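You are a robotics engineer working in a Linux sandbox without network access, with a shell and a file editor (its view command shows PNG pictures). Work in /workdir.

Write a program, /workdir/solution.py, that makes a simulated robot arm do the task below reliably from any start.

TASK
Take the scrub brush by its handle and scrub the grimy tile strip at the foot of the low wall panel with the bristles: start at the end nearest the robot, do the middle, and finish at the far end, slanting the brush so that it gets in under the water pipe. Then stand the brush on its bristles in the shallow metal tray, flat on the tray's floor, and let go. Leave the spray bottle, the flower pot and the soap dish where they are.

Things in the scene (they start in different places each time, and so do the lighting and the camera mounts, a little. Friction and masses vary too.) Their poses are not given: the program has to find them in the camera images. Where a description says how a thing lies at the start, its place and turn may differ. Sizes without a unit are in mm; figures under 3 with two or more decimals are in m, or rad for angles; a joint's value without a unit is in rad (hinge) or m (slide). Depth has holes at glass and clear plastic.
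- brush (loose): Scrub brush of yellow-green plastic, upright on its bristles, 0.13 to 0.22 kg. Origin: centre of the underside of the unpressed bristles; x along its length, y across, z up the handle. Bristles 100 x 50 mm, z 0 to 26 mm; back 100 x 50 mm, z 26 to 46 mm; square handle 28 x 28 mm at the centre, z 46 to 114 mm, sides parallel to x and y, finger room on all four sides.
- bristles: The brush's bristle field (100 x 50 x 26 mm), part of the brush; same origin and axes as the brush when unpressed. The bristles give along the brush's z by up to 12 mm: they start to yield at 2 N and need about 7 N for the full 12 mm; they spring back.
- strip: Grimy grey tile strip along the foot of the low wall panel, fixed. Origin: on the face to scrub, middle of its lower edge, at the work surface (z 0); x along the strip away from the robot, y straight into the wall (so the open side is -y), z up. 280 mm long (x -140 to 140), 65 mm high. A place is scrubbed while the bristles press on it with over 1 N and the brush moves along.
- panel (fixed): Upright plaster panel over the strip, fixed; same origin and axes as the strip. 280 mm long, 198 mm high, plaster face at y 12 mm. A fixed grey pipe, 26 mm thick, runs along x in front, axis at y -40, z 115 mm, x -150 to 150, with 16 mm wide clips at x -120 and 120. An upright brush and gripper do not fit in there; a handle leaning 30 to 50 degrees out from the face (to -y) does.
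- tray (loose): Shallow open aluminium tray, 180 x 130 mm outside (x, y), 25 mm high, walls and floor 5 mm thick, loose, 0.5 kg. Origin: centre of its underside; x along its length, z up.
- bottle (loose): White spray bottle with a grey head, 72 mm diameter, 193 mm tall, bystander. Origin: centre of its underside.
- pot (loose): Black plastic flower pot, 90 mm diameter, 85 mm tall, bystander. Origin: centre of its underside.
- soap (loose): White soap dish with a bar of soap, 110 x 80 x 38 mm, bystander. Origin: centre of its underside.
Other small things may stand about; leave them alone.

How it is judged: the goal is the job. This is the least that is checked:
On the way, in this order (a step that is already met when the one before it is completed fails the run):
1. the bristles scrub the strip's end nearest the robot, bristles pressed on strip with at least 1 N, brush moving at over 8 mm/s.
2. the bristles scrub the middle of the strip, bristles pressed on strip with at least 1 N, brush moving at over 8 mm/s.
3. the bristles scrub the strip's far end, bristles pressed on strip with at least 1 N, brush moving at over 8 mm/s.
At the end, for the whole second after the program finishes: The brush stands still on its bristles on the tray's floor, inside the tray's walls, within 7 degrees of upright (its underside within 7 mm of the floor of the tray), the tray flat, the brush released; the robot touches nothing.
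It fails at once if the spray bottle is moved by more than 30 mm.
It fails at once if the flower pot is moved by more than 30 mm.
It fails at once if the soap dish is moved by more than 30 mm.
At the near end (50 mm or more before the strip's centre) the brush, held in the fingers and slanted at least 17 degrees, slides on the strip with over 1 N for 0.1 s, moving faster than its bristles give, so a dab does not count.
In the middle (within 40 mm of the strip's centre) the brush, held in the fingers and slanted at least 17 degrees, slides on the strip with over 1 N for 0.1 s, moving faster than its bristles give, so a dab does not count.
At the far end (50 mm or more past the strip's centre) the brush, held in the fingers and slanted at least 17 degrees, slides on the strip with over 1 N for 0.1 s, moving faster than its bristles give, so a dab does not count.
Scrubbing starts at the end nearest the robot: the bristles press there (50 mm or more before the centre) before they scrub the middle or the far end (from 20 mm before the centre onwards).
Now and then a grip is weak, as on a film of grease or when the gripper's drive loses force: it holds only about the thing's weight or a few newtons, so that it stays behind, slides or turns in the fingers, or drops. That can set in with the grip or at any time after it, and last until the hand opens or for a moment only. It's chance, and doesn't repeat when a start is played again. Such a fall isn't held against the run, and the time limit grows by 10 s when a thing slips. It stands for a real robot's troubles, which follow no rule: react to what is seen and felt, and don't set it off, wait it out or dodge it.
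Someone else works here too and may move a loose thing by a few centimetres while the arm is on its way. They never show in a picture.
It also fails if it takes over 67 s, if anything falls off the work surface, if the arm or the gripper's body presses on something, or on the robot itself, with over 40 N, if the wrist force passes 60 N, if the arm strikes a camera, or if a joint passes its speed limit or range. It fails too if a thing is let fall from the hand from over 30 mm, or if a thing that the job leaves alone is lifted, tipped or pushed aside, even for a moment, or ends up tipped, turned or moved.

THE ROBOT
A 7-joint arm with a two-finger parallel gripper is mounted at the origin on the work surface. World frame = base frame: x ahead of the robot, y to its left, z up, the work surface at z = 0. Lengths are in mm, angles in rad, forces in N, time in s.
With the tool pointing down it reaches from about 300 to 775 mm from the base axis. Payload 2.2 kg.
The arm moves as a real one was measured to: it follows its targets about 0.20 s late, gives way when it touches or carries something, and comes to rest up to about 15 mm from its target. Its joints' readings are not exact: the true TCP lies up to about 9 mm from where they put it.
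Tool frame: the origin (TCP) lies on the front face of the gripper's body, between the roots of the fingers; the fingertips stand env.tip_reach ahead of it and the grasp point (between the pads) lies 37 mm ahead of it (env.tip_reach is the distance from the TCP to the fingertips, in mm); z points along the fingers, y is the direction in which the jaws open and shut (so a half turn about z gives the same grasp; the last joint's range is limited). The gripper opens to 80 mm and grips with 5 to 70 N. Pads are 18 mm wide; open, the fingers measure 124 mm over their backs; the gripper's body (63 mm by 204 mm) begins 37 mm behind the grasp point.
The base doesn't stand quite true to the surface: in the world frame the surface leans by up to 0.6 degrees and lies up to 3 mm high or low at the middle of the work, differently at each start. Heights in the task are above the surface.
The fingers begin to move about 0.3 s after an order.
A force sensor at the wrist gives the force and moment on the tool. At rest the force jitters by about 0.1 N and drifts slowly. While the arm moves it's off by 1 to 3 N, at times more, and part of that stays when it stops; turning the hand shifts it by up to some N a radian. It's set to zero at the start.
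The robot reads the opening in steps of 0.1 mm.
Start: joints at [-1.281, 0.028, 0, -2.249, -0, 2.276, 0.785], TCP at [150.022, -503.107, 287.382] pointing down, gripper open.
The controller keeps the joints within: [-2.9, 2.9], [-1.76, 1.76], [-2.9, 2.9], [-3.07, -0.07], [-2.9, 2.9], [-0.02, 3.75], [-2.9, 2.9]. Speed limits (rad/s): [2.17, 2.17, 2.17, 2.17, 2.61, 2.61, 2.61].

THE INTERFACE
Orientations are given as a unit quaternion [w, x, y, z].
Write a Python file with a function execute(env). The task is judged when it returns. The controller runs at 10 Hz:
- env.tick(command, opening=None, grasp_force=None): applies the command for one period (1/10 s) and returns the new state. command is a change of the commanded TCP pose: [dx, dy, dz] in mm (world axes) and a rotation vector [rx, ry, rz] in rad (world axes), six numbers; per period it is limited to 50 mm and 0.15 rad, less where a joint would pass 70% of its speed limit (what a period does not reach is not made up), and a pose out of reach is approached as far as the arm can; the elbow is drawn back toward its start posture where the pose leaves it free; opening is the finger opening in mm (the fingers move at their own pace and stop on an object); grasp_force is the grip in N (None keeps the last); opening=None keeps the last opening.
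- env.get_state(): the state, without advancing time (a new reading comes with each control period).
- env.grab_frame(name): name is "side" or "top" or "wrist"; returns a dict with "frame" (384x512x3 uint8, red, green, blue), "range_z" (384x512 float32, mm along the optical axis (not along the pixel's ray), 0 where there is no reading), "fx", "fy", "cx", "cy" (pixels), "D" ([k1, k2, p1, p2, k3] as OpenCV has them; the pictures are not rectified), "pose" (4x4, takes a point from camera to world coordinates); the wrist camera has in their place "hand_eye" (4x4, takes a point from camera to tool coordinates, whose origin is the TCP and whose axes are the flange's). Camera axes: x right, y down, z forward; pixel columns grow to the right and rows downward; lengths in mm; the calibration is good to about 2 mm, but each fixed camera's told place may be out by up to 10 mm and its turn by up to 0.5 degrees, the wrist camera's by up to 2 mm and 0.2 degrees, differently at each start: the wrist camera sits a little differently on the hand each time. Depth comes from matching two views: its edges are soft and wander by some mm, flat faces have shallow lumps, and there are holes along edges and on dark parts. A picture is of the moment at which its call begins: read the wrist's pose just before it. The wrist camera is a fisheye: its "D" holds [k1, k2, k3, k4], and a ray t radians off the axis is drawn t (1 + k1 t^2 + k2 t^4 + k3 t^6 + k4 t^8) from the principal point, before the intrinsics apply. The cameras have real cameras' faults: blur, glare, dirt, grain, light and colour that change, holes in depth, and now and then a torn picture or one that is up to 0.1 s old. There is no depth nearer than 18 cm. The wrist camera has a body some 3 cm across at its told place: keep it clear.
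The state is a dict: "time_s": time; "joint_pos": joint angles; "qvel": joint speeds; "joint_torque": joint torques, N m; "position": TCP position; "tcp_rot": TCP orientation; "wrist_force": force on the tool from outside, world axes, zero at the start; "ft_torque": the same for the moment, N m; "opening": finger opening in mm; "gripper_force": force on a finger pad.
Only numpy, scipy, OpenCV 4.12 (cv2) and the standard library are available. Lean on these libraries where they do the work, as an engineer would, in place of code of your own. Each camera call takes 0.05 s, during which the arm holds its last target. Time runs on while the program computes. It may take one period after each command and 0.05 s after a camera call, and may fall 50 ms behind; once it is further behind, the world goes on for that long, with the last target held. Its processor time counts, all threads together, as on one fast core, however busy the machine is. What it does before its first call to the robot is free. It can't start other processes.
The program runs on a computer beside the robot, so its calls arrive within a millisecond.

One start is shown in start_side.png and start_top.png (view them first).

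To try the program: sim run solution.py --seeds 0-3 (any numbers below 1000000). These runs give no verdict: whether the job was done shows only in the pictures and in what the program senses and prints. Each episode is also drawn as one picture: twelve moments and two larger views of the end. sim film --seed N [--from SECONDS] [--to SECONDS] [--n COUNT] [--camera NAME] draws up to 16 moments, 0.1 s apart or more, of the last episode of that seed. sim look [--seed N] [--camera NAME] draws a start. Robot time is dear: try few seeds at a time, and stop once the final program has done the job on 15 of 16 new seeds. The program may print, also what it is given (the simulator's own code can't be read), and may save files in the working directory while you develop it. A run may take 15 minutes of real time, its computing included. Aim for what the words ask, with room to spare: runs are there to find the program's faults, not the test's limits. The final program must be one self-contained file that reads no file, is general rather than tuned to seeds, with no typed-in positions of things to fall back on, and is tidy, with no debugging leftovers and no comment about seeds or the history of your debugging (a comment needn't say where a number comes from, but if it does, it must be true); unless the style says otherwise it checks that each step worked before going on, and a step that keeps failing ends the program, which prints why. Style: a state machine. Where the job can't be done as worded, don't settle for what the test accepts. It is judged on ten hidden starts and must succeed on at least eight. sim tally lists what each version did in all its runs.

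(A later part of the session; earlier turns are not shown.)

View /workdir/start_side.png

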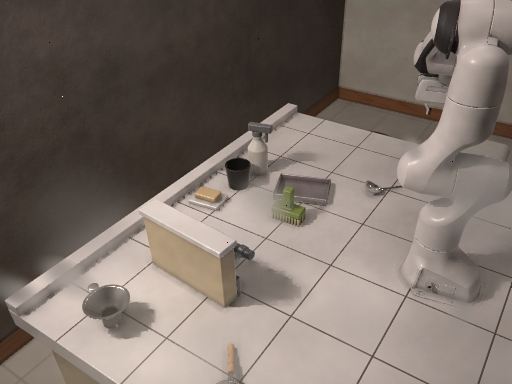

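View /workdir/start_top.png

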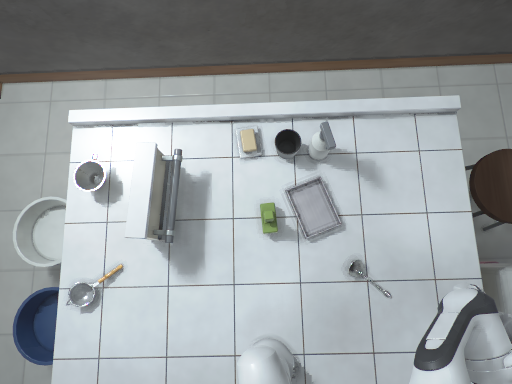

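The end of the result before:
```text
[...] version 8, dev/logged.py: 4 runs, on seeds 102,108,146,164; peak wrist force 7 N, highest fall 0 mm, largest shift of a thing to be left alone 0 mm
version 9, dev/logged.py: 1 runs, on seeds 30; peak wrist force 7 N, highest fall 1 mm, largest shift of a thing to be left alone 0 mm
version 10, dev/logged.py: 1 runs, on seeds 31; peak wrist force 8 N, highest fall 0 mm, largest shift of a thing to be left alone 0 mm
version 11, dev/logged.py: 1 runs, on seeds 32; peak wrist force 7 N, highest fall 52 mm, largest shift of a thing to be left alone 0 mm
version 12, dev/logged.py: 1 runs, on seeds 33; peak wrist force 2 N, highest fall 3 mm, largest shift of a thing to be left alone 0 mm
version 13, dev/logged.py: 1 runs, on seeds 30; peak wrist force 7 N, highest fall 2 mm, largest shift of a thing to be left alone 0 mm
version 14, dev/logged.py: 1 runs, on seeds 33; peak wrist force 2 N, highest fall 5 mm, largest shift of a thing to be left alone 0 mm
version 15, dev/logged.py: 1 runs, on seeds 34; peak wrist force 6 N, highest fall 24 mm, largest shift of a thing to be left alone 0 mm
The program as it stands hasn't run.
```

```bash
cd /workdir && export OMP_NUM_THREADS=1 OPENBLAS_NUM_THREADS=1 && cat dev/show.py dev/fault.py && cat > dev/slip.py <<'E'
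import sys,time;sys.path.insert(0,'dev')
from show import *
pads=shift(z=GRASP_POINT)
for k in sys.argv[1:]:
    d=load(k);rays=pixel_rays([s[2] for s in d['shots'] if s[0]=='wrist'][0],True);ref=None;rows=[];under=[]
    def flush():
        if not rows:return
        a=np.array([r[1:] for r in rows])
        print(k,f'{rows[0][0]:.0f}s first',first,'m0 %.2f'%m0,'g',gs,'| gain %.2f slid %.1f turn %.1f minmatch %.2f strays %.2f'%(a[:,0].max(),a[:,1].max(),a[:,2].max(),a[:,3].min(),a[:,4].max()),'under %.2f'%max(under,default=0),[(round(r[0],1),*np.round(r[1:],2).tolist()) for r in rows if r[1]>.18 or r[5]>.1 or r[2]>7 or r[3]>7][:3])
    for n,st,g,cur,held,seen,brush in d['shots']:
        if held is None:
            flush();rows=[];under=[];ref=None;continue
        p=Picture(g,g['hand_eye'],rays);m=p.brush_mask()
        if m is None:continue
        s=BrushSighting(p,m);s.points=s.points[:0]
        if ref is None:
            ref=refine(s.residuals,held,pads,(3,3,4,4,5,4))[0];first=np.r_[transform(ref,(0,0,94))-transform(held,(0,0,94)),vec(difference(ref,held))[3:]].round().astype(int);gs=round(st['gripper_force']);m0=s.match(ref)
        if (inv(d['scene']['panel'])@tool(st)@held)[1,3]>-70: under.append(s.strays(ref));continue
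        B=refine(s.residuals,ref,pads,(4,2,10,1,15,1))[0]
        rows.append((st['time_s'],s.match(B)-s.match(ref),np.linalg.norm(transform(B,(0,0,94))-transform(ref,(0,0,94))),np.linalg.norm(vec(difference(B,ref))[3:]),s.match(B),s.strays(ref)))
    flush()
E
python dev/slip.py 0 1 2 3 4 5 6 7 8 9 10 11 12 13 14 15 16 17 18 19 2>&1 | cut -c1-260
```

```text
import sys;sys.path.insert(0,'dev')
from an import *
def draw(d,i,pose=None):
    n,st,g,cur,held,seen,brush=d['shots'][i];T=tool(st)
    im=(255*(g['frame'][...,::-1]/255)**.7).astype(np.uint8).copy();m=Picture(g,None,None).brush_mask()
    if m is not None:cv2.drawContours(im,cv2.findContours(m.astype(np.uint8),1,1)[0],-1,(0,0,255),1)
    B=pose if pose is not None else seen if held is not None else None if brush is None else inv(T)@brush
    if B is not None and n=='wrist':
        K=np.array([[g['fx'],0,g['cx']],[0,g['fy'],g['cy']],[0,0,1]])
        for box in BRUSH_PLASTIC:
            q=cv2.fisheye.projectPoints(transform(inv(g['hand_eye'])@B,corners([box]))[:,None],np.zeros(3),np.zeros(3),K,np.array(g['D']))[0][:,0].round().clip(-999,999).astype(int)
            for a in range(8):
                for b in(1,2,4):
                    if a&b==0:cv2.line(im,tuple(q[a]),tuple(q[a|b]),(255,120,0),1)
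    cv2.putText(im,f"{st['time_s']:.1f} {cur} {n}",(5,20),0,.6,(0,255,255),2);return im
def sheet(ims):
    while len(ims)%4:ims.append(ims[0]*0)
    cv2.imwrite('m.png',np.vstack([np.hstack(ims[i:i+4]) for i in range(0,len(ims),4)]))
if __name__=='__main__':
    ims=[]
    for a in sys.argv[1:]:
        k,t0,t1,n=a.split(':');d=load(k);I=[i for i,s in enumerate(d['shots']) if float(t0)<=s[1]['time_s']<=float(t1)]
        F={f[4]:f[2] for f in d['fits']}
        ims+=[draw(d,I[int(j)],F.get(I[int(j)])) for j in np.unique(np.linspace(0,len(I)-1,int(n)).round())]
    sheet(ims)

def make_fault(state,after,kind):
    t={'n':None,'done':False}
    def f(s,c,o,g):
        if t['done']: return c,o,g
        if t['n'] is None:
            if s.cur==state and len(s.log)-s.since>=after and s.job.held is not None: t['n']=0;print('   FAULT',kind,round(s.job.arm.state['time_s'],1))
            else: return c,o,g
        t['n']+=1
        if o is not None and o>50: t['done']=True;s.spoof=None;return c,o,65
        if kind=='drop':
            if t['n']<=8:
                s.spoof=lambda st:st.update(opening=27.6,gripper_force=65.)
                return c,33,g
            if t['n']>12: s.spoof=None;t['done']=True
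            return c,0,g
        s.spoof=lambda st:st.update(gripper_force=65.)
        return c,o,5
    return f
0 10s first [ 3  1 -4 -2  0 -1] m0 0.91 g 65 | gain 0.10 slid 3.0 turn 3.3 minmatch 0.80 strays 0.00 under 0.00 []
1 11s first [ 5  1 -7 -1  1  0] m0 0.90 g 65 | gain 0.02 slid 2.7 turn 2.0 minmatch 0.77 strays 0.00 under 0.00 []
2 12s first [ 3  1 -6 -1  0  0] m0 0.90 g 65 | gain 0.02 slid 2.1 turn 1.7 minmatch 0.88 strays 0.00 under 0.00 []
3 10s first [ 2  1 -6 -2  2 -3] m0 0.89 g 64 | gain 0.00 slid 3.1 turn 2.4 minmatch 0.84 strays 0.00 under 0.00 []
3 27s first [ 2  1 -6 -1  2 -1] m0 0.91 g 65 | gain 0.01 slid 3.7 turn 3.2 minmatch 0.88 strays 0.00 under 0.00 []
4 10s first [ 2  0 -4 -1  3  0] m0 0.75 g 65 | gain 0.00 slid 2.0 turn 1.3 minmatch 0.75 strays 0.00 under 0.00 []
4 19s first [ 3  1 -6  0  3 -1] m0 0.88 g 65 | gain 0.03 slid 4.3 turn 3.4 minmatch 0.77 strays 0.00 under 0.00 []
4 33s first [ 1  2 -4  1  3  0] m0 0.71 g 65 | gain 0.12 slid 5.0 turn 4.5 minmatch 0.69 strays 0.04 under 0.17 []
4 58s first [ 2  1 -5  0  1  0] m0 0.76 g 65 | gain 0.00 slid 2.4 turn 1.7 minmatch 0.69 strays 0.00 under 0.00 []
7 9s first [ 0  2  1 -1 -1 -1] m0 0.90 g 65 | gain 0.25 slid 4.5 turn 1.8 minmatch 0.77 strays 0.00 under 0.00 [(13.1, 0.21, 3.49, 0.29, 1.0, 0.0), (23.0, 0.22, 4.14, 0.67, 1.0, 0.0), (27.5, 0.25, 4.27, 1.83, 0.97, 0.0)]
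8 10s first [ 1  2  0 -2  0  1] m0 0.86 g 65 | gain 0.55 slid 4.3 turn 9.5 minmatch 0.86 strays 0.15 under 0.00 [(12.8, 0.55, 3.76, 9.52, 1.0, 0.14), (12.9, 0.55, 3.99, 9.28, 1.0, 0.15), (13.1, 0.53, 4.3, 9.22, 1.0, 0.15)]
8 20s first [ 0  1  3 -1  0  0] m0 0.88 g 65 | gain 0.00 slid 0.8 turn 0.8 minmatch 0.83 strays 0.00 under 0.00 []
10 8s first [ 0  2  3 -1  0 -1] m0 0.69 g 65 | gain 0.04 slid 3.0 turn 3.0 minmatch 0.67 strays 0.06 under 0.00 []
11 10s first [-1  3 -1 -1 -2 -1] m0 0.83 g 65 | gain 0.02 slid 1.3 turn 1.3 minmatch 0.83 strays 0.00 under 0.00 []
12 9s first [-1  0  0  0  2  0] m0 0.61 g 65 | gain 0.01 slid 0.8 turn 0.2 minmatch 0.61 strays 0.00 under 0.00 []
12 19s first [-1  1  1  0  0  1] m0 0.87 g 65 | gain 0.05 slid 3.4 turn 3.2 minmatch 0.62 strays 0.00 under 0.05 []
13 8s first [ 0  2  2 -1 -1  0] m0 0.79 g 65 | gain 0.01 slid 2.3 turn 2.2 minmatch 0.80 strays 0.00 under 0.00 []
13 26s first [-2  1  4 -1  1 -1] m0 0.84 g 65 | gain 0.48 slid 4.5 turn 16.1 minmatch 0.82 strays 0.20 under 0.00 [(26.2, 0.42, 2.9, 10.42, 0.82, 0.2), (26.3, 0.48, 3.55, 11.5, 0.88, 0.17), (26.5, 0.45, 4.46, 16.08, 0.87, 0.15)]
14 9s first [ 0  2  3 -1 -1  0] m0 0.77 g 65 | gain 0.38 slid 4.0 turn 10.0 minmatch 0.77 strays 0.13 under 0.17 [(20.4, 0.38, 4.02, 8.99, 0.93, 0.13), (20.4, 0.34, 3.94, 10.04, 0.83, 0.11)]
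14 27s first [ 1  2  2 -2 -2  0] m0 0.76 g 65 | gain 0.03 slid 1.7 turn 1.0 minmatch 0.76 strays 0.00 under 0.00 []
15 9s first [ 0  2  3 -1 -2  0] m0 0.90 g 65 | gain 0.00 slid 1.2 turn 1.0 minmatch 0.88 strays 0.00 under 0.00 []
15 16s first [ 0  2  3  0 -2  0] m0 0.91 g 65 | gain 0.61 slid 55.0 turn 73.2 minmatch 0.18 strays 0.66 under 0.00 [(33.0, 0.61, 26.49, 2.64, 0.75, 0.0), (33.1, 0.57, 32.32, 17.7, 0.63, 0.24), (33.3, 0.18, 54.96, 73.19, 0.18, 0.66)]
16 10s first [ 0  1  1  0 -3  0] m0 1.00 g 65 | gain 0.12 slid 3.2 turn 12.7 minmatch 0.38 strays 0.29 under 0.00 [(12.9, -0.02, 3.25, 5.08, 0.38, 0.24), (13.0, -0.01, 3.04, 6.26, 0.39, 0.26), (13.2, 0.12, 3.12, 12.75, 0.53, 0.29)]
17 8s first [ 0  2  2 -1 -1  0] m0 0.75 g 65 | gain 0.01 slid 1.8 turn 1.7 minmatch 0.75 strays 0.00 under 0.00 []
17 27s first [ 3  2  6  0 -4 -1] m0 0.82 g 65 | gain 0.07 slid 4.0 turn 3.3 minmatch 0.82 strays 0.01 under 0.00 []
17 44s first [ 1  2  1  1  0 -1] m0 0.91 g 65 | gain 0.60 slid 6.4 turn 12.3 minmatch 0.81 strays 0.19 under 0.00 [(48.1, 0.4, 2.14, 6.85, 0.95, 0.11), (48.7, 0.55, 5.08, 11.06, 1.0, 0.15), (48.7, 0.55, 4.89, 11.45, 1.0, 0.15)]
17 57s first [-1  1  2 -1  1  0] m0 0.70 g 65 | gain 0.02 slid 2.0 turn 3.1 minmatch 0.71 strays 0.00 under 0.00 []
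18 10s first [ 1  1  1 -1 -2  0] m0 1.00 g 65 | gain 0.33 slid 4.1 turn 7.6 minmatch 0.55 strays 0.13 under 0.00 [(12.8, 0.31, 4.1, 7.6, 0.56, 0.13), (12.8, 0.33, 3.79, 7.1, 0.58, 0.1), (13.1, 0.31, 3.8, 7.32, 0.55, 0.1)]
18 22s first [ 0  2  1  0 -3 -2] m0 0.77 g 64 | gain 0.10 slid 6.4 turn 5.3 minmatch 0.69 strays 0.01 under 0.00 []
19 10s first [ 0  1  0 -1 -1  0] m0 0.87 g 65 | gain 0.44 slid 30.1 turn 63.8 minmatch 0.43 strays 0.64 under 0.02 [(25.9, 0.27, 1.61, 2.69, 0.43, 0.04), (26.0, 0.28, 2.53, 11.15, 0.43, 0.04), (26.2, 0.44, 30.08, 63.79, 0.48, 0.64)]
```

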